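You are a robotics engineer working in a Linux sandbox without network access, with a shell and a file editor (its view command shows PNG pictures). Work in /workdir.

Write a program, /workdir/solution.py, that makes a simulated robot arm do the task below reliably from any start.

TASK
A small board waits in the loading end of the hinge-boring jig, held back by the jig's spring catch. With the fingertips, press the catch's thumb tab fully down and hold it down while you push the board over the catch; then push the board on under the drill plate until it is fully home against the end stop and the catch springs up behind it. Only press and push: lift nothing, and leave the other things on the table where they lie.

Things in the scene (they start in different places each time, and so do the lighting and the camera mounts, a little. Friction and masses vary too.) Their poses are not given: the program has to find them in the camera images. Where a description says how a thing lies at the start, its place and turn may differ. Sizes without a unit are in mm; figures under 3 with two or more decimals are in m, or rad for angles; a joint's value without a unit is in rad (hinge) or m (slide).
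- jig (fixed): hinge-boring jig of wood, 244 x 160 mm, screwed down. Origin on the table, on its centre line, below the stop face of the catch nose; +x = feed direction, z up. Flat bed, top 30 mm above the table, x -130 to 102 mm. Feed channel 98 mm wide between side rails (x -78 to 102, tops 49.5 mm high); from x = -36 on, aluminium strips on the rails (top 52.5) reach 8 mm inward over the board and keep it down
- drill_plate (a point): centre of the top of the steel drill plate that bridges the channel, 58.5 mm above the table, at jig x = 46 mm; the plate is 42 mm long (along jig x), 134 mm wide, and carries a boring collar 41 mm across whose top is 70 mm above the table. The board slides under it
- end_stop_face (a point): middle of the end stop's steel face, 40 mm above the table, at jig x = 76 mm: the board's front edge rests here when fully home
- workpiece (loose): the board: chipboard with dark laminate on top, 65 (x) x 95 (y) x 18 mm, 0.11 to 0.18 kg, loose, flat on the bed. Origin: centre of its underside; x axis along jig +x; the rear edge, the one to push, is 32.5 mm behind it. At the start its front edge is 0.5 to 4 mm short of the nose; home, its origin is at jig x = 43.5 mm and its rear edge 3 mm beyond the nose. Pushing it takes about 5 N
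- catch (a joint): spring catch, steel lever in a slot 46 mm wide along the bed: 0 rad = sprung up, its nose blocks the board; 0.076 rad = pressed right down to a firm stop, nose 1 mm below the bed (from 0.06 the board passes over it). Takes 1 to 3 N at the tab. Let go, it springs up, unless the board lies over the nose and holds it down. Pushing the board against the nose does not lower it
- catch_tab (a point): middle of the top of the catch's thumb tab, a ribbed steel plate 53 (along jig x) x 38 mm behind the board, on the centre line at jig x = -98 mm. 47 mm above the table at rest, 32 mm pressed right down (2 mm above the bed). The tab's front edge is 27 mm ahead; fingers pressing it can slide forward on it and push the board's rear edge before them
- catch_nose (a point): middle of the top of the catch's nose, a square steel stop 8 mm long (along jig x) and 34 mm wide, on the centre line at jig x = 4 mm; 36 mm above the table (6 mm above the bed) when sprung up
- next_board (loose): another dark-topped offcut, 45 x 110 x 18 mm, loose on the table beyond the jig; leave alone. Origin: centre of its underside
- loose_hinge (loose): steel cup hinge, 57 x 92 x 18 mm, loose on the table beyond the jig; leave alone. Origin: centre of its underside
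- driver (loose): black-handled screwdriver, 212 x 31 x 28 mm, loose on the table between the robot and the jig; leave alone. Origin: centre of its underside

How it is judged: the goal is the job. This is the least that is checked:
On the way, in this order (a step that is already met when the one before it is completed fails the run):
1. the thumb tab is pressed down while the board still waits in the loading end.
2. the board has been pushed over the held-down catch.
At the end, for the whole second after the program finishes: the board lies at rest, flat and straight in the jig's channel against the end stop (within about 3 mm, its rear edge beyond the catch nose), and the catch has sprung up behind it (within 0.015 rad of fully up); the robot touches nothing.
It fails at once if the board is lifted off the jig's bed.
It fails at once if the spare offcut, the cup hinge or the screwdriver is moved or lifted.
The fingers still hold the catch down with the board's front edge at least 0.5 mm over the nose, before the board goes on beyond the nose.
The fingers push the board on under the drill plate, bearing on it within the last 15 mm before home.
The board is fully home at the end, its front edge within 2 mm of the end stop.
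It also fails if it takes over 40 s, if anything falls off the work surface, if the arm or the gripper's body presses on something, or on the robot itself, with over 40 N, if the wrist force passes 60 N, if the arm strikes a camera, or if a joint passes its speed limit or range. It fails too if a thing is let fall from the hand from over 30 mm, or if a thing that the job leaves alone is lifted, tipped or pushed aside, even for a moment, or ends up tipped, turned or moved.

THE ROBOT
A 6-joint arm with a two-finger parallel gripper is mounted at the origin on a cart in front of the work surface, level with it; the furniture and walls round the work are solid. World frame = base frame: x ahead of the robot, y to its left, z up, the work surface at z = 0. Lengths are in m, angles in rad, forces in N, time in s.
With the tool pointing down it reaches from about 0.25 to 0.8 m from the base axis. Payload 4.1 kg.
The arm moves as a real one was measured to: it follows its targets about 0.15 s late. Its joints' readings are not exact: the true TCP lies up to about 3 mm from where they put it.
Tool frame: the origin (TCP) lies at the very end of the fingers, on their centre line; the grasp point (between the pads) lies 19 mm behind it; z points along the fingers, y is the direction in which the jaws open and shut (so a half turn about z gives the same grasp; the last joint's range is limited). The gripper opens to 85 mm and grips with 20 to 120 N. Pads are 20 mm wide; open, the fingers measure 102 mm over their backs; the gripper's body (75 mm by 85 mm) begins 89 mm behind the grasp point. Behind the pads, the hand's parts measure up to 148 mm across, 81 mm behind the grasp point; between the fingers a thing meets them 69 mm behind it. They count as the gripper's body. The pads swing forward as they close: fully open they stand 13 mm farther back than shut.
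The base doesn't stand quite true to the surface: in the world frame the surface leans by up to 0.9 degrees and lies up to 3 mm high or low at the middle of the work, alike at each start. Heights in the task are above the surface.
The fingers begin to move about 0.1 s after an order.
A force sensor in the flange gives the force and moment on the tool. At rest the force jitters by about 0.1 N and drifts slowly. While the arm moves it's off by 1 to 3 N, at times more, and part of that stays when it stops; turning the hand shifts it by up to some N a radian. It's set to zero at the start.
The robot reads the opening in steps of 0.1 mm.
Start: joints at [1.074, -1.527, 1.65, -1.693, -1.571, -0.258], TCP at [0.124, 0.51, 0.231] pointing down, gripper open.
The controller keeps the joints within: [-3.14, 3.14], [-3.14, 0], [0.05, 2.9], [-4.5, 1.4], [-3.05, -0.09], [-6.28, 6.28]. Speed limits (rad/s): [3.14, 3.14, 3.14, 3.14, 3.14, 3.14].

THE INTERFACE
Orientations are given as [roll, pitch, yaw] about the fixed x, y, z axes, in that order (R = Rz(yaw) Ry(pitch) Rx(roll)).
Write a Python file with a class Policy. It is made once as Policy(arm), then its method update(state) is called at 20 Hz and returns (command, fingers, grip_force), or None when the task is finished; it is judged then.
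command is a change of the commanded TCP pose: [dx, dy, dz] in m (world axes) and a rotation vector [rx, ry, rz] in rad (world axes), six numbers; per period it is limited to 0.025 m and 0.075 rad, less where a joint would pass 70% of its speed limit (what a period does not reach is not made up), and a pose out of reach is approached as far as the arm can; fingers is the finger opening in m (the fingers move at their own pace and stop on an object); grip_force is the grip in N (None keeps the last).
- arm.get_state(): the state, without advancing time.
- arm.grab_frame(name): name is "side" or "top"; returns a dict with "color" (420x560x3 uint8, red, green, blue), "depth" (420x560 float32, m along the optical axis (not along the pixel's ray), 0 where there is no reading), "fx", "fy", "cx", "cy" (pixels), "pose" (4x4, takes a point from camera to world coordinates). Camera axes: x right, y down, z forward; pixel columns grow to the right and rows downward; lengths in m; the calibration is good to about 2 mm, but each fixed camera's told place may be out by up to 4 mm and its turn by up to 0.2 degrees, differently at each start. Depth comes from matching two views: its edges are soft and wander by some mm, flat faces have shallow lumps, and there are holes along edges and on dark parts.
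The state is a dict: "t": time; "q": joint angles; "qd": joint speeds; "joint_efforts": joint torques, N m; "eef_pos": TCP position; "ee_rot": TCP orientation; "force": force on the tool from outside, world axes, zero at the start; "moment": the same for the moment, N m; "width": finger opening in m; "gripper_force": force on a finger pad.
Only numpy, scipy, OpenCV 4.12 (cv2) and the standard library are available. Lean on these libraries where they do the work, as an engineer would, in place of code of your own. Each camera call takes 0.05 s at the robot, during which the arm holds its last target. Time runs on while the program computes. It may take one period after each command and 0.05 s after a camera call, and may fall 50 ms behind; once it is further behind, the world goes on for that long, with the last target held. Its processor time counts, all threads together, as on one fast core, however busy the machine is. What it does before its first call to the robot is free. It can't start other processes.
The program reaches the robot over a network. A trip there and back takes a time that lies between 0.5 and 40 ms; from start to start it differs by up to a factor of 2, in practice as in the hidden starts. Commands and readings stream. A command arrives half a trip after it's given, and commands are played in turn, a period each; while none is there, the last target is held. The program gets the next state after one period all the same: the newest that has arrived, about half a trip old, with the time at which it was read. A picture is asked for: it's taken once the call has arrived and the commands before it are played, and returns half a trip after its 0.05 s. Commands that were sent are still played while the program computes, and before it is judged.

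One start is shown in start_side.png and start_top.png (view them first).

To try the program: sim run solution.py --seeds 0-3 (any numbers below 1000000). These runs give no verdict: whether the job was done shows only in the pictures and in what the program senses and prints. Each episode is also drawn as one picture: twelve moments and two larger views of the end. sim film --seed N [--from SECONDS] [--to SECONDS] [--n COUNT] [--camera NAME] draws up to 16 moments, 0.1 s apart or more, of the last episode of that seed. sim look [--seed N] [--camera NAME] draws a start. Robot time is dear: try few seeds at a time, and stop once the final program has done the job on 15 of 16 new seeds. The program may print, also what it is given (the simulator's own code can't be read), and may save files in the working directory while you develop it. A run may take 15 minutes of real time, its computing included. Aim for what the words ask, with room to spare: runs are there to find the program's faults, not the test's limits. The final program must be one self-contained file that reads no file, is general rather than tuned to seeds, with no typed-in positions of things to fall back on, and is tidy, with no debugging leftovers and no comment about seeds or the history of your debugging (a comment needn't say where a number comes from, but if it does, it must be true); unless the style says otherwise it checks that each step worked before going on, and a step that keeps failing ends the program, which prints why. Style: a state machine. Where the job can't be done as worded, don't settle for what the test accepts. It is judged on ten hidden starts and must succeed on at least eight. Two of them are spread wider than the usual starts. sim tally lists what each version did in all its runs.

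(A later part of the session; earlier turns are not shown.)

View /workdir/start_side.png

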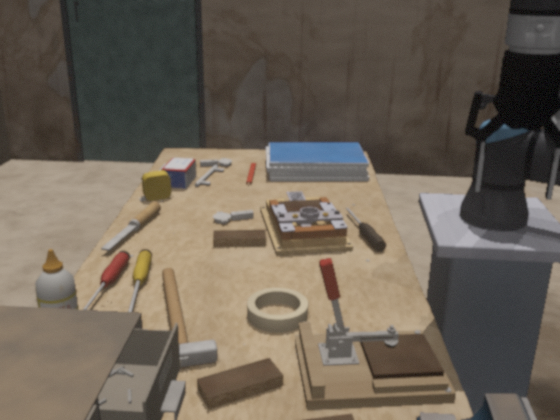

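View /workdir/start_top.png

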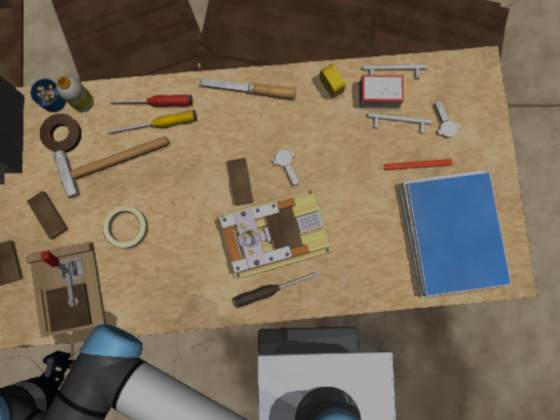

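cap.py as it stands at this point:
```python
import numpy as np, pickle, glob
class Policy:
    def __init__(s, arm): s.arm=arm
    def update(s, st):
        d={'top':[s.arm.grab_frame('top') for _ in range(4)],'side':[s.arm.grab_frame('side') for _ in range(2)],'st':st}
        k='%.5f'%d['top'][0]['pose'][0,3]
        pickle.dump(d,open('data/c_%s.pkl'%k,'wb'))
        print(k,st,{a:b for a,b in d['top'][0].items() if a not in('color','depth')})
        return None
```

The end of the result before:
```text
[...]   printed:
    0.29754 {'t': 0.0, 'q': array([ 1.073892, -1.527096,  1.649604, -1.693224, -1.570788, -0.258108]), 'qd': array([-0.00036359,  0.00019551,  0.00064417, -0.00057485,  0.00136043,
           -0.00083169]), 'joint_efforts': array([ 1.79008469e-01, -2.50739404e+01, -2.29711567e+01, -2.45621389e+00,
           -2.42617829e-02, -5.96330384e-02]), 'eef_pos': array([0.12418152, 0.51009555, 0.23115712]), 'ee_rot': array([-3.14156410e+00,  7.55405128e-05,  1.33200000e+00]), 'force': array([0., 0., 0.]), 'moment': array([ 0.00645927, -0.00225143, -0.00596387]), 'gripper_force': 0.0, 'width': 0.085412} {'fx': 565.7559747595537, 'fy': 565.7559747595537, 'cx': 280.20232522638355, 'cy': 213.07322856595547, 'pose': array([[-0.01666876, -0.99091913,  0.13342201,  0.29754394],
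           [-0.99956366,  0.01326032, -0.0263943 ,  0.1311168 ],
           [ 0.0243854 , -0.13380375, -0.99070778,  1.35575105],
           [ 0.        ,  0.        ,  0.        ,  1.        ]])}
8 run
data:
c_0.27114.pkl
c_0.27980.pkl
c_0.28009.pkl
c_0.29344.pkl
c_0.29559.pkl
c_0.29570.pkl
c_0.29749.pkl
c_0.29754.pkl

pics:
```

```bash
cd /workdir; i=0; for k in 0.29344 0.29570 0.28009 0.29559 0.29749 0.27114 0.27980 0.29754; do mv data/c_$k.pkl data/s$i.pkl; i=$((i+1)); done
cat > v.py <<'E'
import numpy as np,pickle,cv2
def cloud(f,D):
    v,u=np.mgrid[:420,:560]
    P=np.stack([(u-f['cx'])/f['fx']*D,(v-f['cy'])/f['fy']*D,D],-1)
    return P@f['pose'][:3,:3].T+f['pose'][:3,3]
ims=[]
for i in range(8):
    d=pickle.load(open(f'data/s{i}.pkl','rb'))
    ims.append(d['top'][0]['color'][...,::-1])
cv2.imwrite('a.png',np.vstack([np.hstack(ims[:3]),np.hstack(ims[3:6]),np.hstack(ims[6:]+ims[:1])]))
d=pickle.load(open(f'data/s0.pkl','rb'))
rows=[]
for cam,(u,v) in (('top',(200,170)),('side',(220,150))):
    f=d[cam][0]
    print(f['pose'],f['fx'])
    Ds=np.array([g['depth'] for g in d[cam]]); print(np.median(Ds.std(0)))
    D=Ds.sum(0)/np.maximum((Ds>0).sum(0),1)
    z=cloud(f,D)[...,2]
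    zc=cv2.applyColorMap(np.clip((z+.01)/.09*255,0,255).astype('u1'),cv2.COLORMAP_TURBO); zc[D==0]=0
    c=np.mean([g['color'] for g in d[cam]],0).astype('u1')[...,::-1]
    rows.append(np.hstack([cv2.resize(a[v:v+130,u:u+160],None,fx=5,fy=5,interpolation=m) for a,m in((c,cv2.INTER_CUBIC),(zc,0))]))
cv2.imwrite('b.png',np.vstack(rows))
E
python3 v.py
```

View /workdir/a.png

View /workdir/b.png

```text
[[ 4.04009497e-03 -9.88311974e-01  1.52391335e-01  2.93437581e-01]
 [-9.99990849e-01 -4.20736314e-03 -7.75171211e-04  1.32573963e-01]
 [ 1.40727667e-03 -1.52386808e-01 -9.88319928e-01  1.36242406e+00]
 [ 0.00000000e+00  0.00000000e+00  0.00000000e+00  1.00000000e+00]] 565.7559747595537
0.003277854
[[-0.99582833 -0.01259413  0.09037322  0.35547405]
 [-0.089142    0.34576719 -0.93407642  1.34895825]
 [-0.01948421 -0.93823581 -0.34544743  0.52578566]
 [ 0.          0.          0.          1.        ]] 602.6580980917536
0.001059711
```

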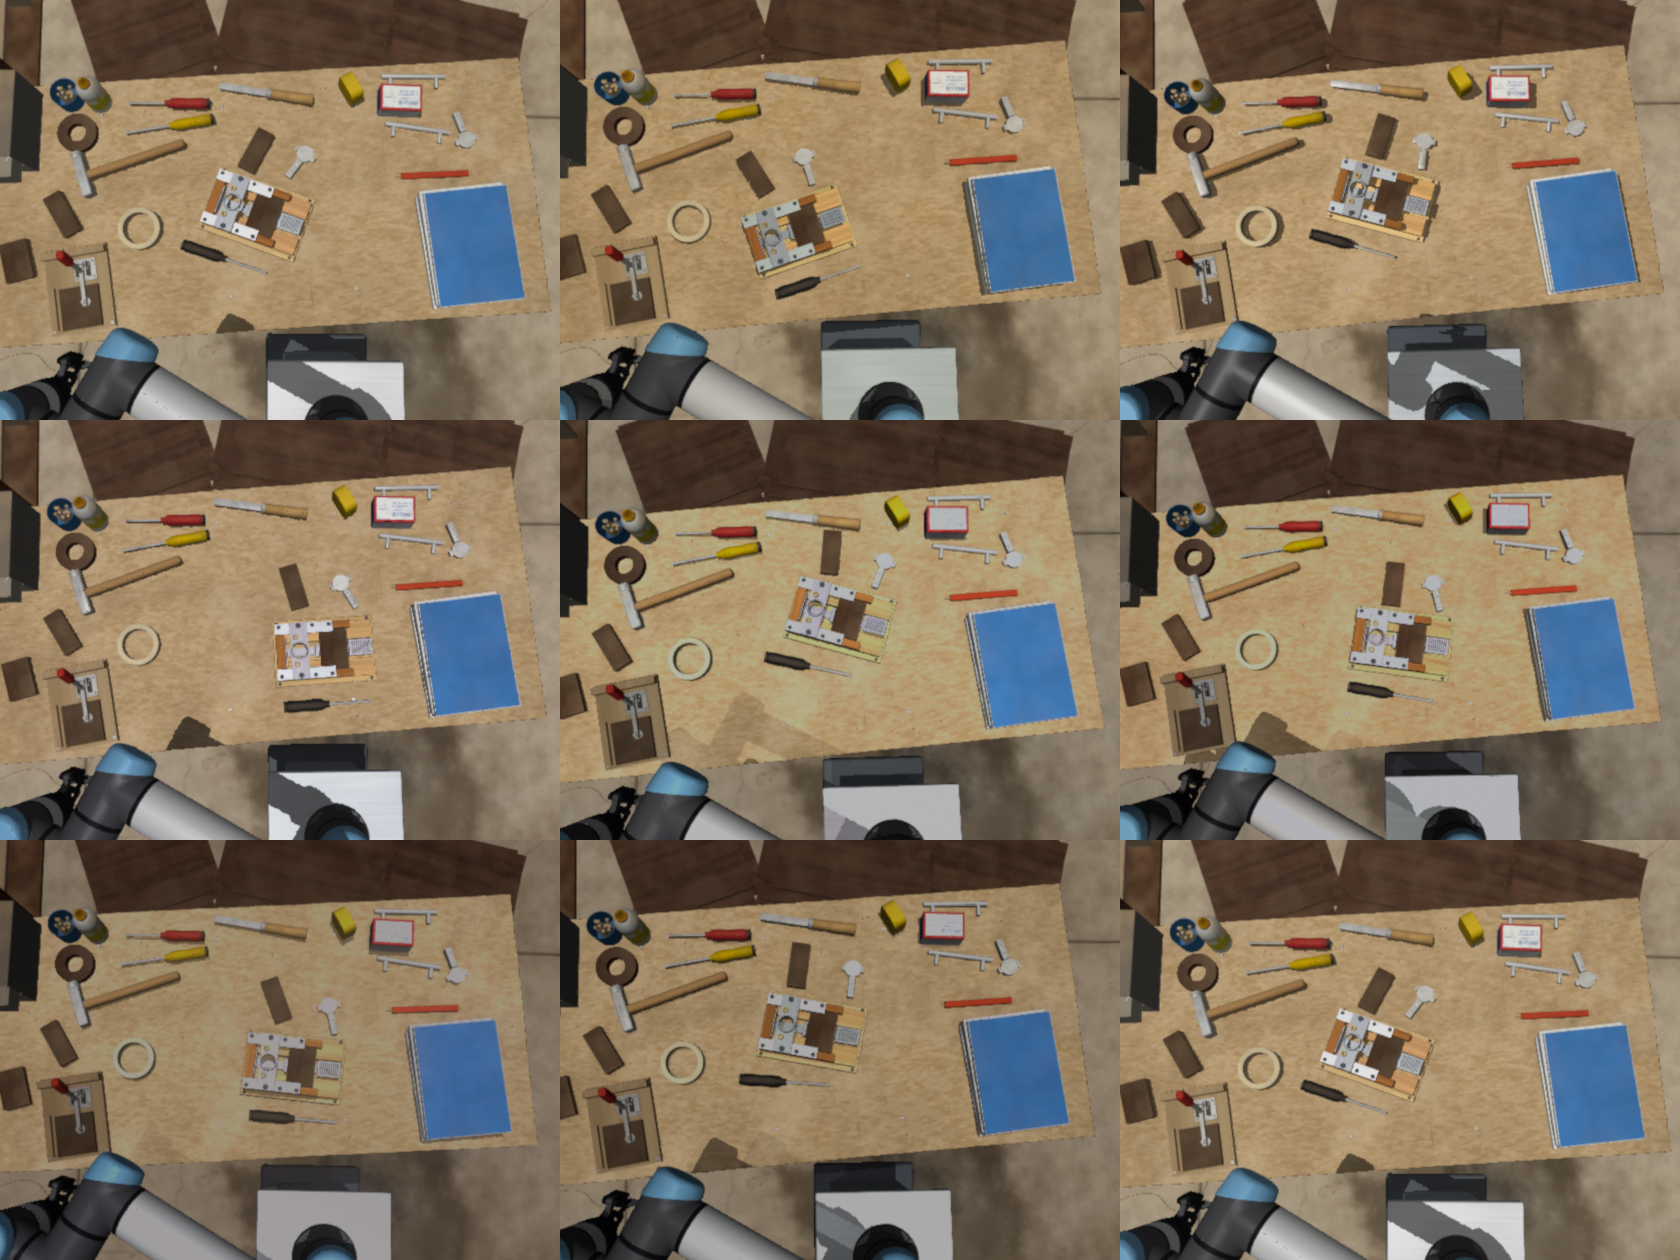

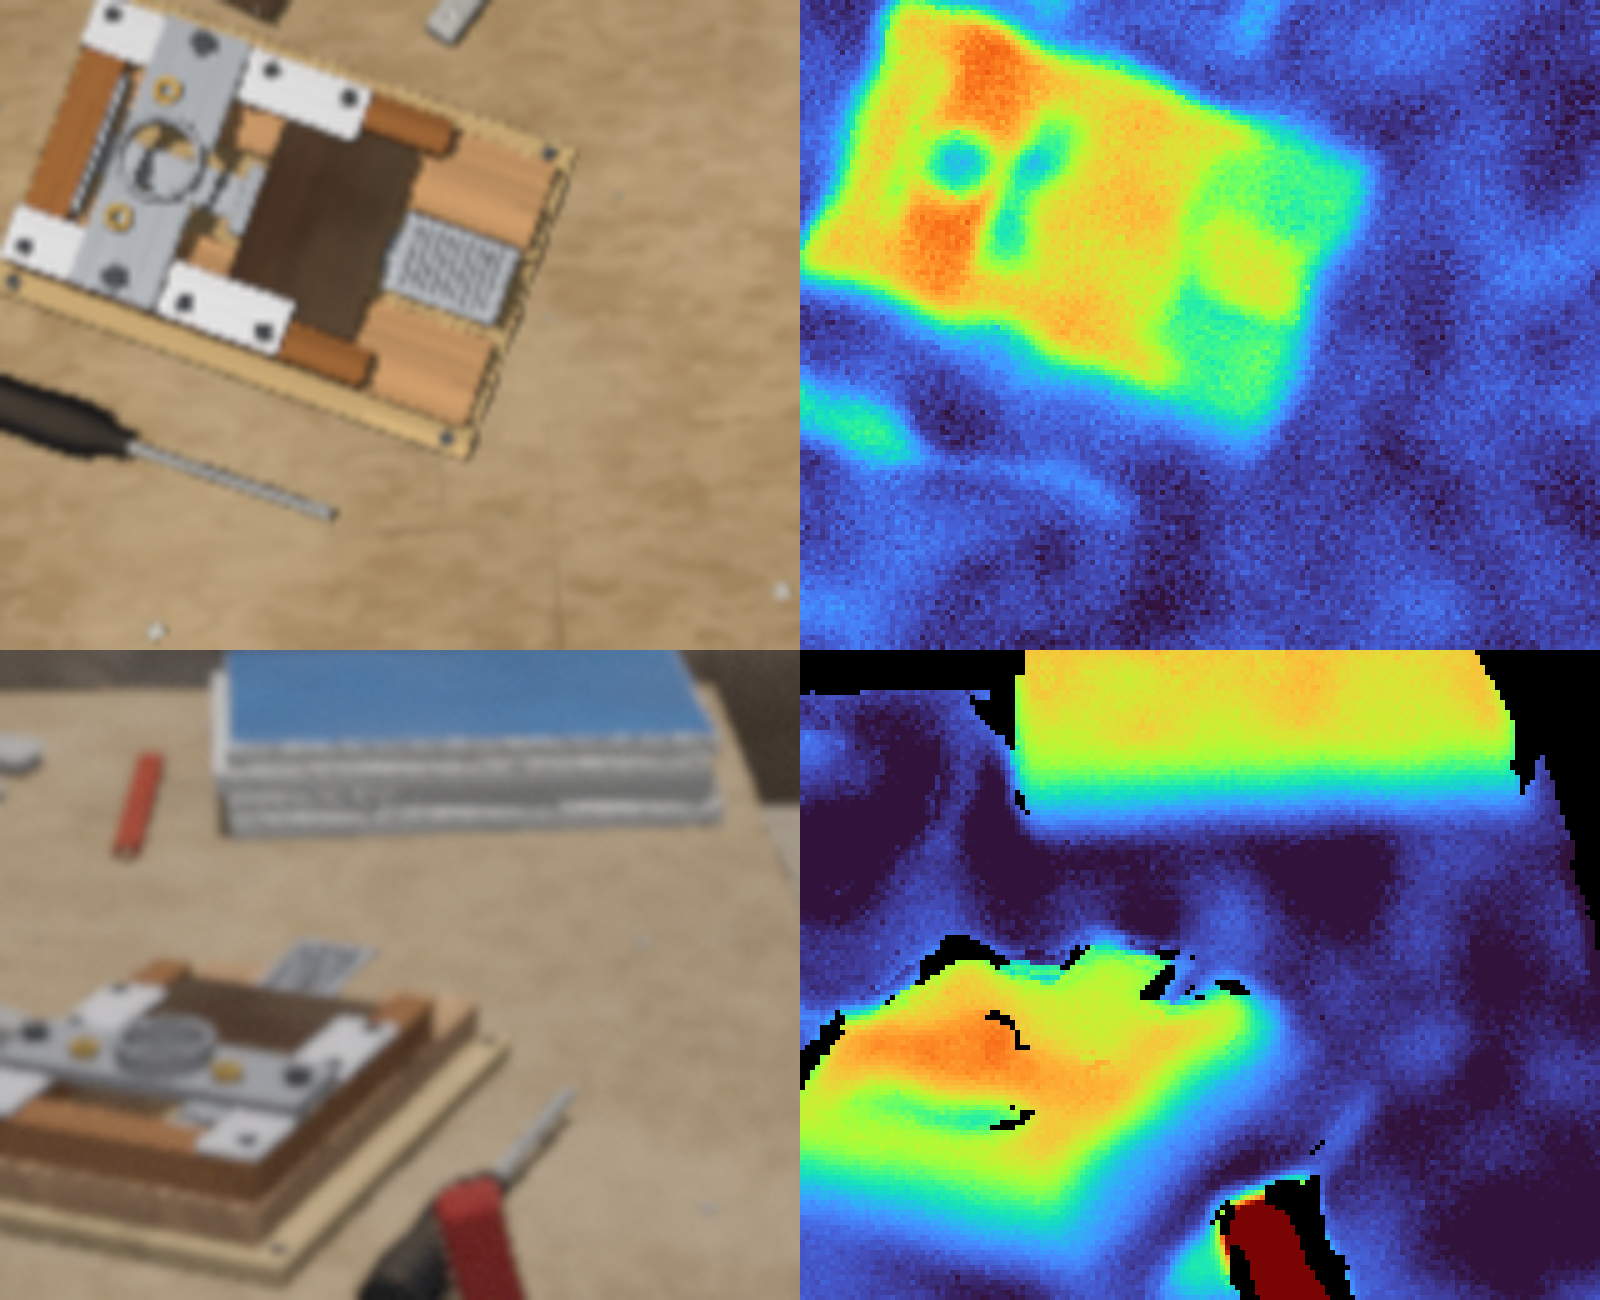

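```bash
cd /workdir; cat > solution.py <<'E'
"""Feed the board into the hinge-boring jig.

The top camera finds the jig. The shut fingertips then press the catch's tab on to
its stop, slide forward on it under force control so that they push the board over
the nose, step up clear of the nose and push the board on to the end stop. Both stops
are found by touch. A last look confirms that the board is in and the catch is up.
"""
from collections import deque

import cv2
import numpy as np
from scipy import ndimage, optimize
from scipy.spatial.transform import Rotation

DT = 0.05

# Jig geometry, in the jig's frame (m).
BED_Z = 0.030
TAB_X, TAB_FRONT_X = -0.098, -0.071
TAB_UP_Z, TAB_DOWN_Z = 0.047, 0.032
HOME_REAR_X = 0.011
TOPS_Z = 0.051                  # about the level of the tab, board, strips and plate

# The jig from above, lowest part first:
# (x from, x to, |y| from, |y| to, height, is bare metal).
JIG_PARTS = (
    (-0.130, 0.102, 0.0, 0.067, BED_Z, False),          # bed
    (0.000, 0.008, 0.0, 0.017, 0.036, True),            # catch nose
    (-0.1245, -0.0715, 0.0, 0.019, TAB_UP_Z, True),     # thumb tab
    (-0.067, -0.002, 0.0, 0.049, 0.048, False),         # board
    (0.076, 0.102, 0.0, 0.049, 0.0495, False),          # end stop
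    (-0.078, 0.102, 0.049, 0.067, 0.0495, False),       # rails
    (-0.036, 0.102, 0.041, 0.067, 0.0525, True),        # strips
    (0.025, 0.067, 0.0, 0.067, 0.0585, True),           # drill plate
)

# Perception.
SEARCH_X, SEARCH_Y = (0.10, 0.95), (-0.70, 0.70)        # the arm's reach, plus a margin
CELL = 0.004
MIN_MATCH = 0.6


def rot2(angle):
    c, s = np.cos(angle), np.sin(angle)
    return np.array([[c, -s], [s, c]])


def grid(x_range, y_range, step):
    """Array [i, j] -> (x, y) that covers a rectangle."""
    axes = [np.arange(lo, hi + step / 2, step) for lo, hi in (x_range, y_range)]
    return np.stack(np.meshgrid(*axes, indexing="ij"), -1)


def draw_jig(points):
    """Height and bare-metal maps of the jig model at points of the jig's frame."""
    x, y = points[..., 0], np.abs(points[..., 1])
    height, metal = np.zeros((2,) + x.shape, np.float32)
    for x0, x1, y0, y1, z, is_metal in JIG_PARTS:
        inside = (x >= x0) & (x < x1) & (y >= y0) & (y < y1)
        height[inside], metal[inside] = z, is_metal
    return height, metal


class Jig:
    """The jig's frame in the world; it lies in the table plane z = a x + b y + c."""

    def __init__(self, x, y, yaw, plane):
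        up = np.array([-plane[0], -plane[1], 1.0])
        up /= np.linalg.norm(up)
        left = np.cross(up, [np.cos(yaw), np.sin(yaw), 0.0])
        left /= np.linalg.norm(left)
        self.axes = np.column_stack([np.cross(left, up), left, up])
        self.origin = np.array([x, y, plane @ [x, y, 1.0]])

    def to_world(self, points):
        return np.asarray(points) @ self.axes.T + self.origin

    def from_world(self, points):
        return (np.asarray(points) - self.origin) @ self.axes


class TopView:
    """The mean of a few frames from the top camera."""

    def __init__(self, arm, count=3):
        frames = [arm.grab_frame("top") for _ in range(count)]
        cam = frames[0]
        self.pose = np.asarray(cam["pose"])
        self.focal = np.array([cam["fx"], cam["fy"]])
        self.centre = np.array([cam["cx"], cam["cy"]])

        color = np.mean([f["color"] for f in frames], axis=0, dtype=np.float32)
        red, blue = color[..., 0], color[..., 2]
        self.brightness = color.mean(axis=2)
        self.greyness = (blue - red) / (blue + red + 10.0)      # low on wood

        depths = np.array([f["depth"] for f in frames])
        readings = (depths > 0).sum(axis=0)
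        depth = depths.sum(axis=0) / np.maximum(readings, 1)
        rows, cols = np.nonzero(readings)
        rays = np.ones((len(rows), 3))
        rays[:, :2] = (np.column_stack([cols, rows]) - self.centre) / self.focal
        self.cloud = (rays * depth[rows, cols, None]) @ self.pose[:3, :3].T + self.pose[:3, 3]

    def sample(self, image, frame, points, height):
        """Values of an image at the (x, y) points of a frame, at a height above it."""
        level = np.full(points.shape[:-1] + (1,), height)
        world = frame.to_world(np.concatenate([points, level], -1))
        local = (world - self.pose[:3, 3]) @ self.pose[:3, :3]
        pixels = local[..., :2] / local[..., 2:] * self.focal + self.centre
        return ndimage.map_coordinates(image, [pixels[..., 1], pixels[..., 0]],
                                       order=1, mode="nearest")

    def table_plane(self):
        points = self.cloud[::5]
        terms = np.column_stack([points[:, :2], np.ones(len(points))])
        plane = np.zeros(3)
        for band in (0.025, 0.012, 0.008, 0.006, 0.006):
            near = np.abs(terms @ plane - points[:, 2]) < band
            plane = np.linalg.lstsq(terms[near], points[near, 2], rcond=None)[0]
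        return plane

    def find_jig(self):
        """Return the jig's frame and how well the model matches there (1 = perfectly)."""
        plane = self.table_plane()
        points = grid((-0.1395, 0.1105), (-0.0795, 0.0795), 0.001)
        metal = ndimage.gaussian_filter(draw_jig(points)[1], 2.0)[::2, ::2].ravel()
        points = points[::2, ::2]

        def mismatch(pose):
            seen = self.sample(greyness, Jig(*pose, plane), points, TOPS_Z)
            return -np.corrcoef(seen.ravel(), metal)[0, 1]

        guess = self._search(plane)
        around = self.sample(self.greyness, Jig(*guess, plane), points, TOPS_Z)
        greyness = np.maximum(self.greyness, np.median(around.ravel()[metal < 0.1]))
        simplex = np.vstack([guess, guess + np.diag([CELL, CELL, 0.04])])
        fit = optimize.minimize(mismatch, guess, method="Nelder-Mead",
                                options={"initial_simplex": simplex, "xatol": 2e-4})
        return Jig(*fit.x, plane), -fit.fun

    def _search(self, plane):
        """Rough (x, y, yaw) of the jig, by template matching on height and colour."""
        table = Jig(0.0, 0.0, 0.0, plane)
        cells = grid(SEARCH_X, SEARCH_Y, CELL)
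        cloud = table.from_world(self.cloud)
        edges = [np.append(c - CELL / 2, c[-1] + CELL / 2)
                 for c in (cells[:, 0, 0], cells[0, :, 1])]
        total, count = (np.histogram2d(cloud[:, 0], cloud[:, 1], edges, weights=w)[0]
                        for w in (np.clip(cloud[:, 2], 0.0, 0.1), None))
        height = ndimage.gaussian_filter(total, 1) / (ndimage.gaussian_filter(count, 1) + 1e-6)
        maps = height.astype(np.float32), self.sample(self.greyness, table, cells, TOPS_Z)

        half = 40
        window = grid((-half, half), (-half, half), 1) * CELL
        found = []
        for yaw in np.radians(np.arange(0, 360, 6)):
            score = sum(cv2.matchTemplate(seen, model, cv2.TM_CCOEFF_NORMED)
                        for seen, model in zip(maps, draw_jig(window @ rot2(yaw))))
            _, best, _, (j, i) = cv2.minMaxLoc(score)
            found.append((best, *cells[i + half, j + half], yaw))
        return np.array(max(found)[1:])

    def tab_rise(self, jig):
        """Height of the thumb tab above the bed on either side of it."""
        x, y, z = jig.from_world(self.cloud).T
        abreast = np.abs(x - TAB_X + 0.004) < 0.014
        tab = z[abreast & (np.abs(y) < 0.011)]
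        bed = z[abreast & (np.abs(np.abs(y) - 0.044) < 0.012)]
        return np.median(tab) - np.median(bed) if len(tab) and len(bed) else np.nan

    def channel_shade(self, jig, x_range):
        """Brightness of a stretch of the channel at board level, relative to the bare bed."""
        def shade(xs, height):
            lane = grid(xs, (0.027, 0.035), 0.002)
            both = np.concatenate([lane, lane * [1, -1]])
            return np.median(self.sample(self.brightness, jig, both, height))
        return shade(x_range, 0.048) / shade((-0.122, -0.085), BED_Z)
E
cat > v2.py <<'E'
import pickle,time,sys,glob,numpy as np,cv2
from solution import *
class A:
    def __init__(s,d): s.d=d;s.i=-1
    def grab_frame(s,n): s.i+=1; return s.d[n][s.i]
ims=[]
for fn in sorted(glob.glob('data/s*.pkl')):
    d=pickle.load(open(fn,'rb')); t=time.process_time()
    v=TopView(A(d)); j,m=v.find_jig()
    print(fn,j.origin.round(4),np.degrees(np.arctan2(j.axes[1,0],j.axes[0,0])).round(1),np.degrees(j.axes[:2,2]).round(2),round(m,3),v.tab_rise(j).round(4),v.channel_shade(j,(-.055,-.015)),v.channel_shade(j,(.015,.021)),round(time.process_time()-t,2))
    g=grid((-.15,.12),(-.09,.09),.0005)
    im=np.dstack([v.sample(d['top'][0]['color'][...,c],j,g,TOPS_Z) for c in (2,1,0)])
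    h=draw_jig(g)[0]; im[cv2.morphologyEx(h,cv2.MORPH_GRADIENT,np.ones((2,2)))>0]=(0,255,0)
    ims.append(im)
cv2.imwrite('a.png',np.vstack([np.hstack(ims[:4]),np.hstack(ims[4:8])]))
E
python3 v2.py
```

View /workdir/a.png

```text
data/s0.pkl [ 0.5062  0.203  -0.0023] 70.2 [-0.29 -0.08] 0.906 0.0165 0.40684295 0.64192164 0.65
data/s1.pkl [ 0.4257  0.2269 -0.0029] 107.8 [-0.27 -0.25] 0.917 0.0176 0.3720727 0.96708995 0.64
data/s2.pkl [ 0.5281  0.1766 -0.0075] 73.3 [-0.47 -0.19] 0.901 0.0119 0.38278475 0.49295405 0.62
data/s3.pkl [0.4381 0.0303 0.0024] 93.1 [-0.27  0.11] 0.924 0.0161 0.38796532 1.0346955 0.61
data/s4.pkl [ 0.5489  0.1228 -0.0013] 72.6 [-0.23 -0.07] 0.899 0.0194 0.41005203 0.97103006 0.64
data/s5.pkl [ 0.4727  0.1278 -0.0057] 81.0 [-0.36 -0.07] 0.911 0.0159 0.40102312 0.9960657 0.62
data/s6.pkl [ 0.4498  0.0931 -0.0093] 84.9 [-0.47 -0.01] 0.916 0.0157 0.47189155 1.0169193 0.6
data/s7.pkl [ 0.5357  0.1768 -0.0056] 78.8 [-0.56 -0.17] 0.904 0.0167 0.37970316 0.97735023 0.62
```

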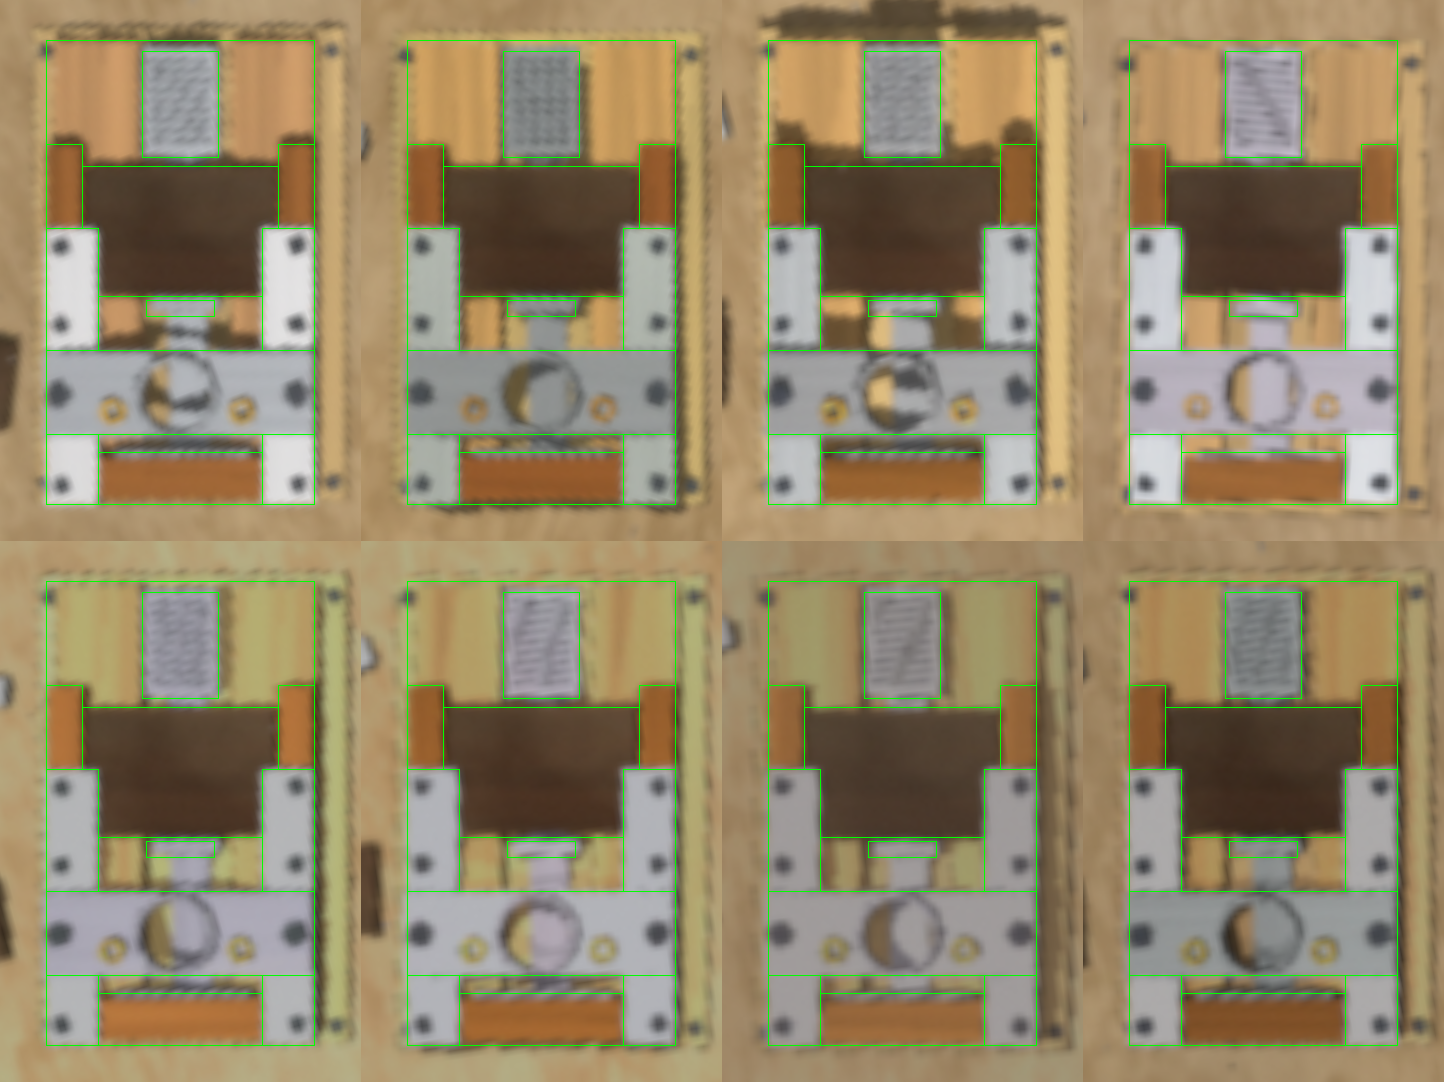

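```bash
cd /workdir; python3 - <<'E'
s=open('solution.py').read()
s=s.replace('''MIN_MATCH = 0.6
''','''MIN_MATCH = 0.6
BOARD_SHADE = 0.65              # the laminate is darker than this share of the bed
MIN_TAB_RISE = 0.009            # a tab that stands this far above the bed is up

# Motion (m, m/s) and touch (N).
PAD_HALF = 0.010                # from the TCP to the pads' pushing edge
SIGHT_ERROR = 0.013             # allowed between where a thing is seen and where it is felt
CLEAR_Z = 0.11
PUSH_Z = 0.039                  # fingertips above the sprung nose, below the board's top
HOLD_FORCE = 7.0
SEAT_FORCE = 15.0
MAX_TRIES = 2
''')
s+='''

class Policy:
    """A state machine. Each state is a generator that yields one command per period
    and returns the next state, or None to end the program."""

    def __init__(self, arm):
        self.arm = arm
        self.state = None
        self.jig = None
        self.target = self.target_rot = None        # commanded TCP pose, in the world
        self.rest = self.rest_rot = None            # a pose that leaves the jig in view
        self.forces = deque(maxlen=6)
        self.force_zero = np.zeros(3)
        self.down_z = None                          # height of the pressed tab, as felt
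        self.failures = {}
        self.running = self.locate()

    def update(self, state):
        self.state = state
        self.forces.append(np.array(state["force"]))
        if self.target is None:
            self.rest = self.target = np.array(state["eef_pos"])
            self.rest_rot = self.target_rot = Rotation.from_euler("xyz", state["ee_rot"])
        while True:
            try:
                return next(self.running), 0.0, 40.0
            except StopIteration as finished:
                if finished.value is None:
                    return None
                self.running = finished.value()

    # Sensing and motion, in the jig's frame.

    @property
    def tip(self):
        return self.jig.from_world(self.state["eef_pos"])

    @property
    def aim(self):
        return self.jig.from_world(self.target)

    @property
    def force(self):
        return (self.forces[-1] - self.force_zero) @ self.jig.axes

    def step(self, shift, turn=(0.0, 0.0, 0.0)):
        shift = self.jig.axes @ shift
        self.target = self.target + shift
        self.target_rot = Rotation.from_rotvec(turn) * self.target_rot
        return np.concatenate([shift, turn])

    def wait(self, seconds):
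        for _ in range(round(seconds / DT)):
            yield np.zeros(6)

    def move(self, goal, speed, rotation=None):
        """Go in a straight line at a mean speed, with a smooth start and stop."""
        shift = goal - self.aim
        turn = np.zeros(3) if rotation is None else (rotation * self.target_rot.inv()).as_rotvec()
        seconds = max(np.linalg.norm(shift) / speed, np.linalg.norm(turn) / 0.7, 0.2)
        phase = np.linspace(0.0, np.pi, int(np.ceil(seconds / DT)) + 1)
        for share in np.diff(-np.cos(phase) / 2):
            yield self.step(shift * share, turn * share)

    def tare(self):
        yield from self.wait(0.6)
        self.force_zero = np.mean(self.forces, axis=0)

    # States.

    def locate(self):
        view = TopView(self.arm)
        self.jig, match = view.find_jig()
        yield from self.wait(DT)
        return self.approach

    def approach(self):
        grips = [Rotation.from_matrix(self.jig.axes * flip) for flip in ([1, -1, -1], [-1, 1, -1])]
        grip = min(grips, key=lambda r: (r * self.target_rot.inv()).magnitude())
        yield from self.move([TAB_X, 0.0, self.aim[2]], 0.3, grip)
        yield from self.move([TAB_X, 0.0, TAB_UP_Z + SIGHT_ERROR], 0.16)
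        yield from self.tare()
        return self.press

    def press(self):
        while self.force[2] < HOLD_FORCE and self.aim[2] > TAB_DOWN_Z - SIGHT_ERROR:
            yield self.step([0, 0, -0.004 * DT])
        yield from self.wait(0.5)
        self.down_z = self.tip[2]
        return self.slide

    def slide(self):
        floor = self.aim[2] - 0.001
        while self.aim[0] < -0.045:
            dz = np.clip((self.force[2] - HOLD_FORCE) * 0.0001, -0.002, 0.002) * DT
            yield self.step([0.012 * DT, 0, max(dz, floor - self.aim[2])])
            if self.force[0] < -35: return None
        yield from self.wait(0.2)
        yield from self.move(self.aim - [0.003, 0, 0], 0.02)
        yield from self.move([*self.aim[:2], self.down_z + PUSH_Z - TAB_DOWN_Z], 0.02)
        yield from self.tare()
        return self.feed

    def feed(self):
        while self.force[0] > -SEAT_FORCE and self.aim[0] < 0.014:
            yield self.step([(0.025 if self.aim[0] < -0.012 else 0.004) * DT, 0, 0])
        yield from self.wait(0.3)
        yield from self.move(self.aim - [0.008, 0, 0], 0.02)
        yield from self.move([*self.aim[:2], 0.2], 0.15)
        return None
'''
open('solution.py','w').write(s)
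E
cat > log.txt <<'E'


import pickle
_P=Policy
class _Arm:
    def __init__(s,a): s.a=a; s.fr=[]
    def grab_frame(s,n):
        f=s.a.grab_frame(n); s.fr.append(f); return f
class Policy(_P):
    def __init__(s,arm):
        super().__init__(_Arm(arm)); s.log=[]
    def update(s,st):
        r=super().update(st)
        if s.jig is not None: s.log.append((s.running.__name__,st['t'],*s.aim*1e3,*s.tip*1e3,*s.force,st['width']*1e3))
        if r is None:
            k='%.5f'%s.arm.fr[0]['pose'][0,3]; print('log',k)
            pickle.dump((s.log,s.arm.fr),open('data/l_%s.pkl'%k,'wb'))
        return r
E
cat > show.py <<'E'
import pickle,sys
L=pickle.load(open('data/l_%s.pkl'%sys.argv[1],'rb'))[0]
for r in L[::int(sys.argv[2])]:
    if r[7]<75: print('%-8s'%r[0],' '.join('%.2f'%x for x in r[1:]))
E
cat solution.py log.txt > dev.py; sim run dev.py --seeds 0; python3 show.py 0.29344 3
```

```text
seed 0: ran (25.34 s, 0.23 s of it while the program computed)
  peaks (forces smoothed over 0.04 s; joint_speed as a share of its limit): {'wrist_N': 23.06, 'joint_speed': 0.34}
  printed:
    log 0.29344
seed 0 drawn, picture: /workdir/pics/film_9_0.png
1 run
approach 3.39 -98.00 -0.00 60.00 -98.06 0.11 65.30 -0.07 -0.37 -0.19 0.00
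approach 3.54 -98.00 -0.00 60.00 -98.03 0.08 60.74 0.27 -0.44 -0.10 0.00
approach 3.69 -98.00 -0.00 60.00 -98.02 0.03 60.09 0.18 -0.45 0.02 0.00
approach 3.84 -98.00 -0.00 60.00 -98.00 0.01 60.03 -0.00 -0.31 0.03 0.00
press    3.99 -98.00 -0.00 59.60 -98.00 -0.00 60.00 0.33 -0.06 0.09 0.00
press    4.14 -98.00 -0.00 59.00 -97.99 0.00 59.72 -0.27 0.02 -0.01 0.00
press    4.29 -98.00 -0.00 58.40 -97.99 0.01 59.16 0.12 -0.03 -0.01 0.00
press    4.44 -98.00 -0.00 57.80 -97.99 -0.01 58.59 0.01 -0.33 -0.01 0.00
press    4.59 -98.00 -0.00 57.20 -98.00 -0.00 57.98 0.13 -0.37 0.01 0.00
press    4.74 -98.00 -0.00 56.60 -97.99 0.01 57.37 -0.12 -0.04 0.26 0.00
press    4.89 -98.00 -0.00 56.00 -98.00 0.01 56.79 0.03 -0.22 -0.01 0.00
press    5.04 -98.00 -0.00 55.40 -97.99 -0.00 56.19 -0.45 -0.05 0.13 0.00
press    5.19 -98.00 -0.00 54.80 -98.00 0.01 55.57 -0.41 -0.11 0.30 0.00
press    5.34 -98.00 -0.00 54.20 -97.99 0.01 54.98 -0.16 -0.18 0.36 0.00
press    5.49 -98.00 -0.00 53.60 -97.99 -0.00 54.39 -0.18 -0.44 0.50 0.00
press    5.64 -98.00 -0.00 53.00 -97.99 0.00 53.78 -0.06 -0.08 0.14 0.00
press    5.79 -98.00 -0.00 52.40 -97.99 0.01 53.18 -0.29 -0.49 0.56 0.00
press    5.94 -98.00 -0.00 51.80 -98.00 0.00 52.59 0.01 -0.39 0.05 0.00
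press    6.09 -98.00 -0.00 51.20 -98.00 0.01 51.98 0.14 -0.42 0.07 0.00
press    6.24 -98.00 -0.00 50.60 -98.00 0.00 51.38 0.28 -0.00 -0.03 0.00
press    6.39 -98.00 -0.00 50.00 -97.99 0.01 50.78 -0.07 -0.46 0.25 0.00
press    6.54 -98.00 -0.00 49.40 -97.99 0.01 50.17 0.06 -0.15 0.35 0.00
press    6.69 -98.00 -0.00 48.80 -98.00 0.01 49.58 0.28 -0.28 0.41 0.00
press    6.84 -98.00 -0.00 48.20 -98.00 0.02 48.97 0.21 0.04 0.17 0.00
press    6.99 -98.00 -0.00 47.60 -97.99 -0.01 48.40 0.02 0.05 1.36 0.00
press    7.14 -98.00 -0.00 47.00 -98.05 -0.03 47.82 -0.53 0.27 1.69 -0.00
press    7.29 -98.00 -0.00 46.40 -98.07 -0.04 47.23 -0.50 0.34 1.20 -0.00
press    7.44 -98.00 -0.00 45.80 -98.07 -0.05 46.64 -0.93 0.09 1.33 -0.00
press    7.59 -98.00 -0.00 45.20 -98.08 -0.06 46.04 -0.80 -0.26 1.49 -0.00
press    7.74 -98.00 -0.00 44.60 -98.09 -0.07 45.45 -0.69 -0.21 1.63 -0.00
press    7.89 -98.00 -0.00 44.00 -98.11 -0.08 44.84 -0.79 -0.50 1.81 -0.00
press    8.04 -98.00 -0.00 43.40 -98.10 -0.09 44.26 -0.87 -0.09 1.80 -0.00
press    8.19 -98.00 -0.00 42.80 -98.11 -0.09 43.66 -0.94 -0.33 2.23 -0.00
press    8.34 -98.00 -0.00 42.20 -98.11 -0.10 43.07 -1.37 0.04 2.63 -0.00
press    8.49 -98.00 -0.00 41.60 -98.12 -0.12 42.48 -1.43 -0.35 2.18 -0.00
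press    8.64 -98.00 -0.00 41.00 -98.12 -0.11 41.88 -1.78 -0.00 2.22 -0.00
press    8.79 -98.00 -0.00 40.40 -98.13 -0.12 41.28 -1.51 -0.32 2.25 -0.00
press    8.94 -98.00 -0.00 39.80 -98.15 -0.13 40.69 -1.75 -0.20 2.31 -0.00
press    9.09 -98.00 -0.00 39.20 -98.15 -0.13 40.09 -1.99 0.27 2.59 -0.00
press    9.24 -98.00 -0.00 38.60 -98.16 -0.14 39.49 -1.96 0.09 2.57 -0.00
press    9.39 -98.00 -0.00 38.00 -98.16 -0.14 38.89 -1.79 0.18 2.71 -0.00
press    9.54 -98.00 -0.00 37.40 -98.17 -0.13 38.29 -2.02 -0.25 2.34 -0.00
press    9.69 -98.00 -0.00 36.80 -98.17 -0.14 37.70 -2.10 -0.24 2.74 -0.00
press    9.84 -98.00 -0.00 36.20 -98.19 -0.16 37.10 -2.54 -0.30 3.14 -0.00
press    9.99 -98.00 -0.00 35.60 -98.19 -0.14 36.51 -2.50 0.01 3.10 -0.00
press    10.14 -98.00 -0.00 35.00 -98.20 -0.17 35.92 -2.25 0.09 3.16 -0.00
press    10.29 -98.00 -0.00 34.40 -98.21 -0.17 35.32 -2.82 -0.31 3.15 -0.00
press    10.44 -98.00 -0.00 33.80 -98.22 -0.16 34.72 -2.27 0.01 3.39 -0.00
press    10.59 -98.00 -0.00 33.20 -98.23 -0.18 34.12 -2.32 -0.24 3.42 -0.00
press    10.74 -98.00 -0.00 32.60 -98.23 -0.18 33.52 -2.77 -0.24 3.49 -0.00
press    10.89 -98.00 -0.00 32.00 -98.26 -0.21 32.97 -3.39 0.81 6.27 -0.00
press    11.04 -98.00 -0.00 32.00 -98.27 -0.27 32.55 -4.18 2.31 9.27 -0.00
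press    11.19 -98.00 -0.00 32.00 -98.27 -0.27 32.43 -4.48 2.87 10.19 -0.00
press    11.34 -98.00 -0.00 32.00 -98.27 -0.27 32.41 -4.40 2.88 10.02 -0.00
slide    11.49 -96.80 -0.00 32.03 -98.27 -0.28 32.40 -4.76 3.01 10.43 -0.00
slide    11.64 -95.00 -0.00 32.09 -97.89 -0.32 32.38 -9.80 2.82 11.46 -0.00
slide    11.79 -93.20 -0.00 32.14 -96.27 -0.54 32.52 -9.02 0.54 9.36 -0.00
slide    11.94 -91.40 -0.00 32.17 -94.45 -0.62 32.59 -8.26 -0.28 9.02 -0.00
slide    12.09 -89.60 -0.00 32.20 -92.63 -0.64 32.64 -8.26 -0.55 8.89 -0.00
slide    12.24 -87.80 -0.00 32.22 -90.82 -0.64 32.67 -8.23 -0.16 8.53 -0.00
slide    12.39 -86.00 -0.00 32.25 -89.02 -0.63 32.68 -8.27 0.04 8.67 -0.00
slide    12.54 -84.20 -0.00 32.27 -87.22 -0.64 32.71 -8.16 -0.34 8.57 -0.00
slide    12.69 -82.40 -0.00 32.30 -85.40 -0.62 32.72 -8.37 -0.17 8.41 -0.00
slide    12.84 -80.60 -0.00 32.32 -83.61 -0.61 32.73 -8.10 -0.33 8.64 -0.00
slide    12.99 -78.80 -0.00 32.34 -81.79 -0.61 32.76 -8.43 -0.56 8.60 -0.00
slide    13.14 -77.00 -0.00 32.36 -79.99 -0.60 32.77 -8.15 -0.63 8.37 -0.00
slide    13.29 -75.20 -0.00 32.38 -78.18 -0.59 32.79 -8.20 -0.18 7.94 -0.00
slide    13.44 -73.40 -0.00 32.40 -76.40 -0.59 32.81 -8.01 0.52 8.16 -0.00
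slide    13.59 -71.60 -0.00 32.41 -74.61 -0.59 32.81 -8.13 -0.25 7.77 -0.00
slide    13.74 -69.80 -0.00 32.42 -72.80 -0.57 32.82 -8.12 -0.48 7.86 -0.00
slide    13.89 -68.00 -0.00 32.44 -71.01 -0.56 32.82 -7.72 -0.16 7.66 -0.00
slide    14.04 -66.20 -0.00 32.45 -69.21 -0.56 32.83 -7.55 0.10 7.75 -0.00
slide    14.19 -64.40 -0.00 32.46 -67.40 -0.55 32.83 -7.97 -0.22 7.69 -0.00
slide    14.34 -62.60 -0.00 32.47 -65.56 -0.53 32.83 -7.70 -0.10 7.32 -0.00
slide    14.49 -60.80 -0.00 32.40 -63.20 -0.13 32.61 -2.04 -0.58 0.20 0.00
slide    14.64 -59.00 -0.00 32.30 -61.46 -0.04 32.44 -2.14 -0.37 0.11 0.00
slide    14.79 -57.20 -0.00 32.20 -59.65 -0.04 32.34 -1.84 -0.31 0.60 0.00
slide    14.94 -55.40 -0.00 32.10 -57.85 -0.05 32.26 -2.11 -0.27 0.70 -0.00
slide    15.09 -53.60 -0.00 32.01 -56.04 -0.06 32.18 -1.68 0.15 1.27 -0.00
slide    15.24 -51.80 -0.00 31.92 -54.24 -0.07 32.09 -1.50 -0.42 1.13 -0.00
slide    15.39 -50.00 -0.00 31.83 -52.44 -0.04 31.99 -2.00 -0.30 0.76 -0.00
slide    15.54 -48.20 -0.00 31.74 -50.63 -0.07 31.91 -2.00 -0.11 1.03 -0.00
slide    15.69 -46.40 -0.00 31.65 -48.84 -0.06 31.82 -1.56 -0.51 0.81 -0.00
slide    15.84 -44.60 -0.00 31.56 -47.03 -0.08 31.74 -1.37 -0.08 0.80 -0.00
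slide    15.99 -44.60 -0.00 31.56 -45.34 -0.07 31.64 -1.45 0.10 1.16 -0.00
slide    16.14 -46.10 -0.00 31.56 -44.79 -0.07 31.61 -1.23 -0.20 1.13 -0.00
slide    16.29 -47.60 -0.00 31.86 -45.67 0.00 31.57 -0.26 -0.11 -0.02 0.00
slide    16.44 -47.60 -0.00 35.48 -47.25 0.07 31.84 -0.37 0.08 -0.44 0.00
slide    16.59 -47.60 -0.00 39.11 -47.56 0.05 34.49 -0.14 -0.06 -0.68 0.00
slide    16.74 -47.60 -0.00 39.41 -47.56 -0.03 38.01 0.12 -0.14 -0.32 0.00
slide    16.89 -47.60 -0.00 39.41 -47.58 -0.02 39.23 -0.08 -0.61 -0.58 0.00
slide    17.04 -47.60 -0.00 39.41 -47.60 0.00 39.40 -0.36 -0.18 -0.31 0.00
slide    17.19 -47.60 -0.00 39.41 -47.60 -0.00 39.42 -0.09 -0.44 -0.36 0.00
feed     17.34 -45.10 -0.00 39.41 -47.58 0.02 39.41 -0.00 -0.07 -0.08 0.00
feed     17.49 -41.35 -0.00 39.41 -45.82 0.01 39.42 -0.55 0.04 -0.30 0.00
feed     17.64 -37.60 -0.00 39.41 -42.53 -0.01 39.41 -1.42 0.07 0.17 0.00
feed     17.79 -33.85 -0.00 39.41 -38.83 -0.03 39.42 -1.59 0.40 0.83 0.00
feed     17.94 -30.10 -0.00 39.41 -35.08 -0.03 39.42 -1.43 0.15 1.10 0.00
feed     18.09 -26.35 -0.00 39.41 -31.34 -0.05 39.42 -1.79 0.46 1.30 0.00
feed     18.24 -22.60 -0.00 39.41 -27.58 -0.05 39.43 -2.26 0.54 0.46 0.00
feed     18.39 -18.85 -0.00 39.41 -23.83 -0.04 39.44 -1.75 0.05 1.41 0.00
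feed     18.54 -15.10 -0.00 39.41 -20.06 -0.06 39.46 -1.42 0.27 1.78 0.00
feed     18.69 -11.35 -0.00 39.41 -16.31 -0.06 39.46 -1.47 0.50 1.16 0.00
feed     18.84 -10.75 -0.00 39.41 -12.76 -0.05 39.45 -1.27 0.57 0.98 -0.00
feed     18.99 -10.15 -0.00 39.41 -11.19 -0.07 39.47 -1.92 -0.12 1.37 -0.00
feed     19.14 -9.55 -0.00 39.41 -10.46 -0.07 39.47 -1.84 0.12 1.43 -0.00
feed     19.29 -8.95 -0.00 39.41 -9.84 -0.07 39.47 -1.79 0.21 1.27 -0.00
feed     19.44 -8.35 -0.00 39.41 -9.24 -0.07 39.47 -1.48 0.27 1.30 -0.00
feed     19.59 -7.75 -0.00 39.41 -8.63 -0.08 39.48 -1.27 0.13 1.46 -0.00
feed     19.74 -7.15 -0.00 39.41 -8.03 -0.09 39.49 -1.61 0.32 1.79 -0.00
feed     19.89 -6.55 -0.00 39.41 -7.44 -0.07 39.47 -1.48 0.27 1.80 -0.00
feed     20.04 -5.95 -0.00 39.41 -6.83 -0.08 39.48 -1.43 0.34 1.96 -0.00
feed     20.19 -5.35 -0.00 39.41 -6.22 -0.07 39.48 -1.37 0.03 1.89 -0.00
feed     20.34 -4.75 -0.00 39.41 -5.63 -0.08 39.48 -1.72 -0.08 1.74 -0.00
feed     20.49 -4.15 -0.00 39.41 -5.02 -0.08 39.49 -1.73 0.18 1.40 -0.00
feed     20.64 -3.55 -0.00 39.41 -4.44 -0.08 39.48 -1.85 -0.37 1.51 -0.00
feed     20.79 -2.95 -0.00 39.41 -3.83 -0.07 39.47 -1.68 -0.08 1.54 -0.00
feed     20.94 -2.35 -0.00 39.41 -3.13 0.01 39.43 -0.51 0.17 0.22 0.00
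feed     21.09 -1.75 -0.00 39.41 -2.53 0.01 39.41 -0.25 -0.06 0.35 0.00
feed     21.24 -1.15 -0.00 39.41 -1.94 0.01 39.42 -0.59 0.20 0.63 0.00
feed     21.39 -0.55 -0.00 39.41 -1.36 0.01 39.40 -0.47 0.37 0.78 0.00
feed     21.54 0.05 -0.00 39.41 -0.75 -0.00 39.42 -0.36 0.39 0.52 0.00
feed     21.69 0.65 -0.00 39.41 -0.15 0.01 39.41 -0.28 0.37 0.46 0.00
feed     21.84 1.25 -0.00 39.41 0.32 -0.01 39.39 -2.30 0.29 1.53 0.00
feed     21.99 1.85 -0.00 39.41 0.50 -0.04 39.40 -7.49 1.65 4.57 0.00
feed     22.14 2.45 -0.00 39.41 0.62 -0.06 39.39 -12.32 2.98 7.59 -0.00
feed     22.29 2.65 -0.00 39.41 0.75 -0.10 39.38 -17.51 4.45 10.15 -0.00
feed     22.44 2.65 -0.00 39.41 0.80 -0.11 39.38 -19.17 4.96 11.34 -0.00
feed     22.59 1.48 -0.00 39.41 0.81 -0.13 39.39 -19.39 5.03 11.81 -0.00
feed     22.74 -2.88 -0.00 39.41 0.46 -0.11 39.41 -9.28 2.24 5.26 0.00
feed     22.89 -5.35 -0.00 39.41 -1.70 -0.02 39.44 0.98 0.08 0.55 0.00
feed     23.04 -5.35 -0.00 46.67 -4.58 0.06 39.56 0.05 0.06 0.27 0.00
feed     23.19 -5.35 -0.00 67.12 -5.32 0.15 44.81 0.08 1.18 -0.88 0.00
feed     23.34 -5.35 -0.00 97.08 -5.37 0.07 61.55 0.53 0.01 -0.59 0.00
```

View /workdir/pics/film_9_0.png

```bash
cd /workdir; ls . data pics; sim film --seed 0 --from 10 --to 24 --n 12
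```

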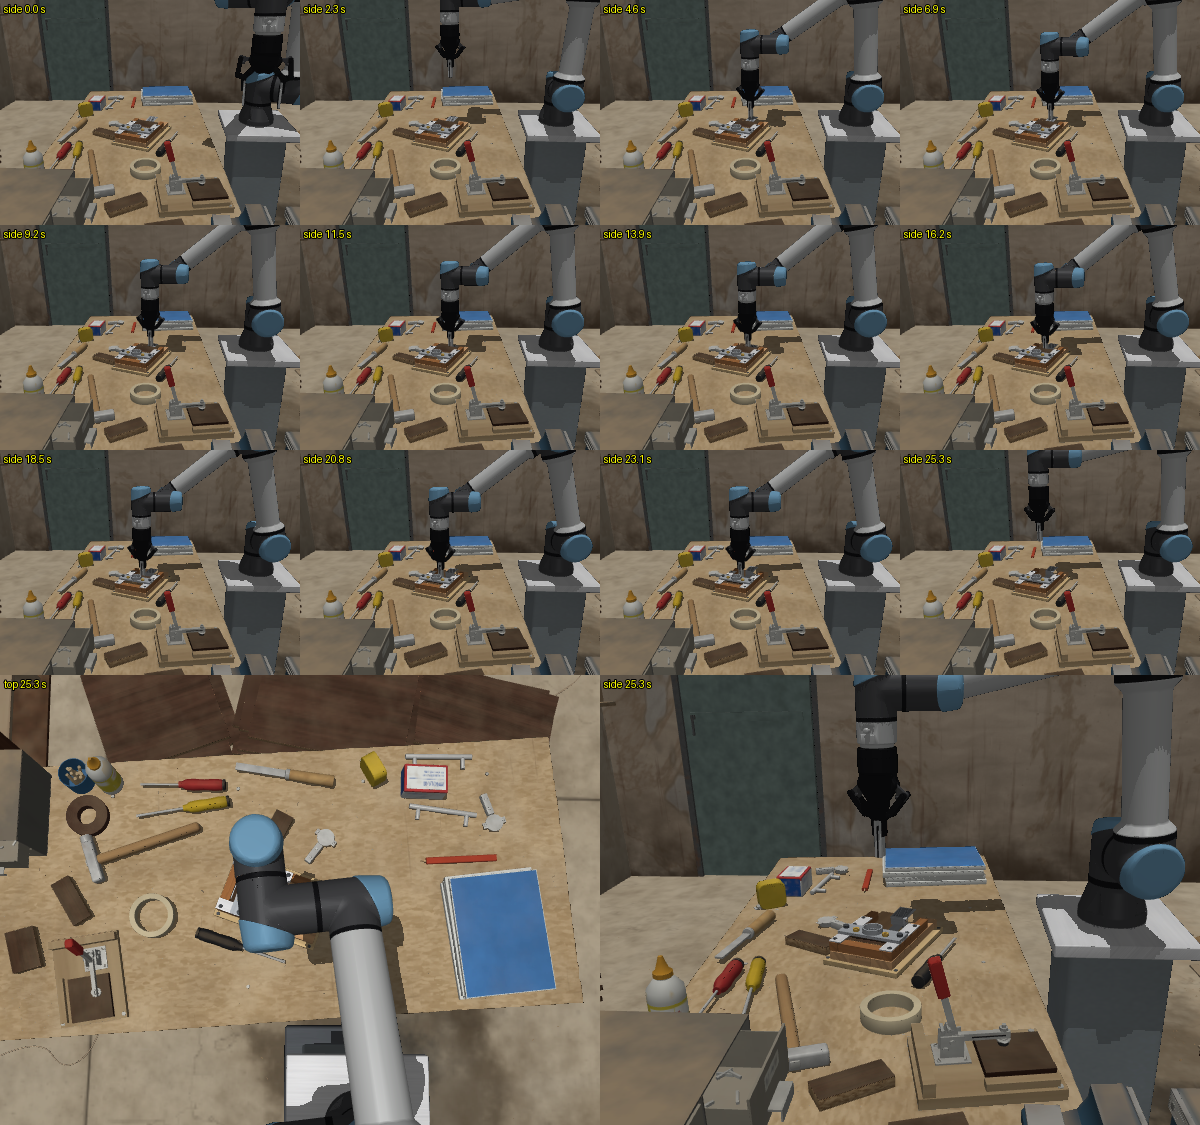

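```text
.:
a.png
b.png
cap.py
data
dev.py
log.txt
pics
show.py
solution.py
start_side.png
start_top.png
v.py
v2.py

data:
l_0.29344.pkl
s0.pkl
s1.pkl
s2.pkl
s3.pkl
s4.pkl
s5.pkl
s6.pkl
s7.pkl

pics:
film_9_0.png
picture: /workdir/pics/part_0_0.png
```

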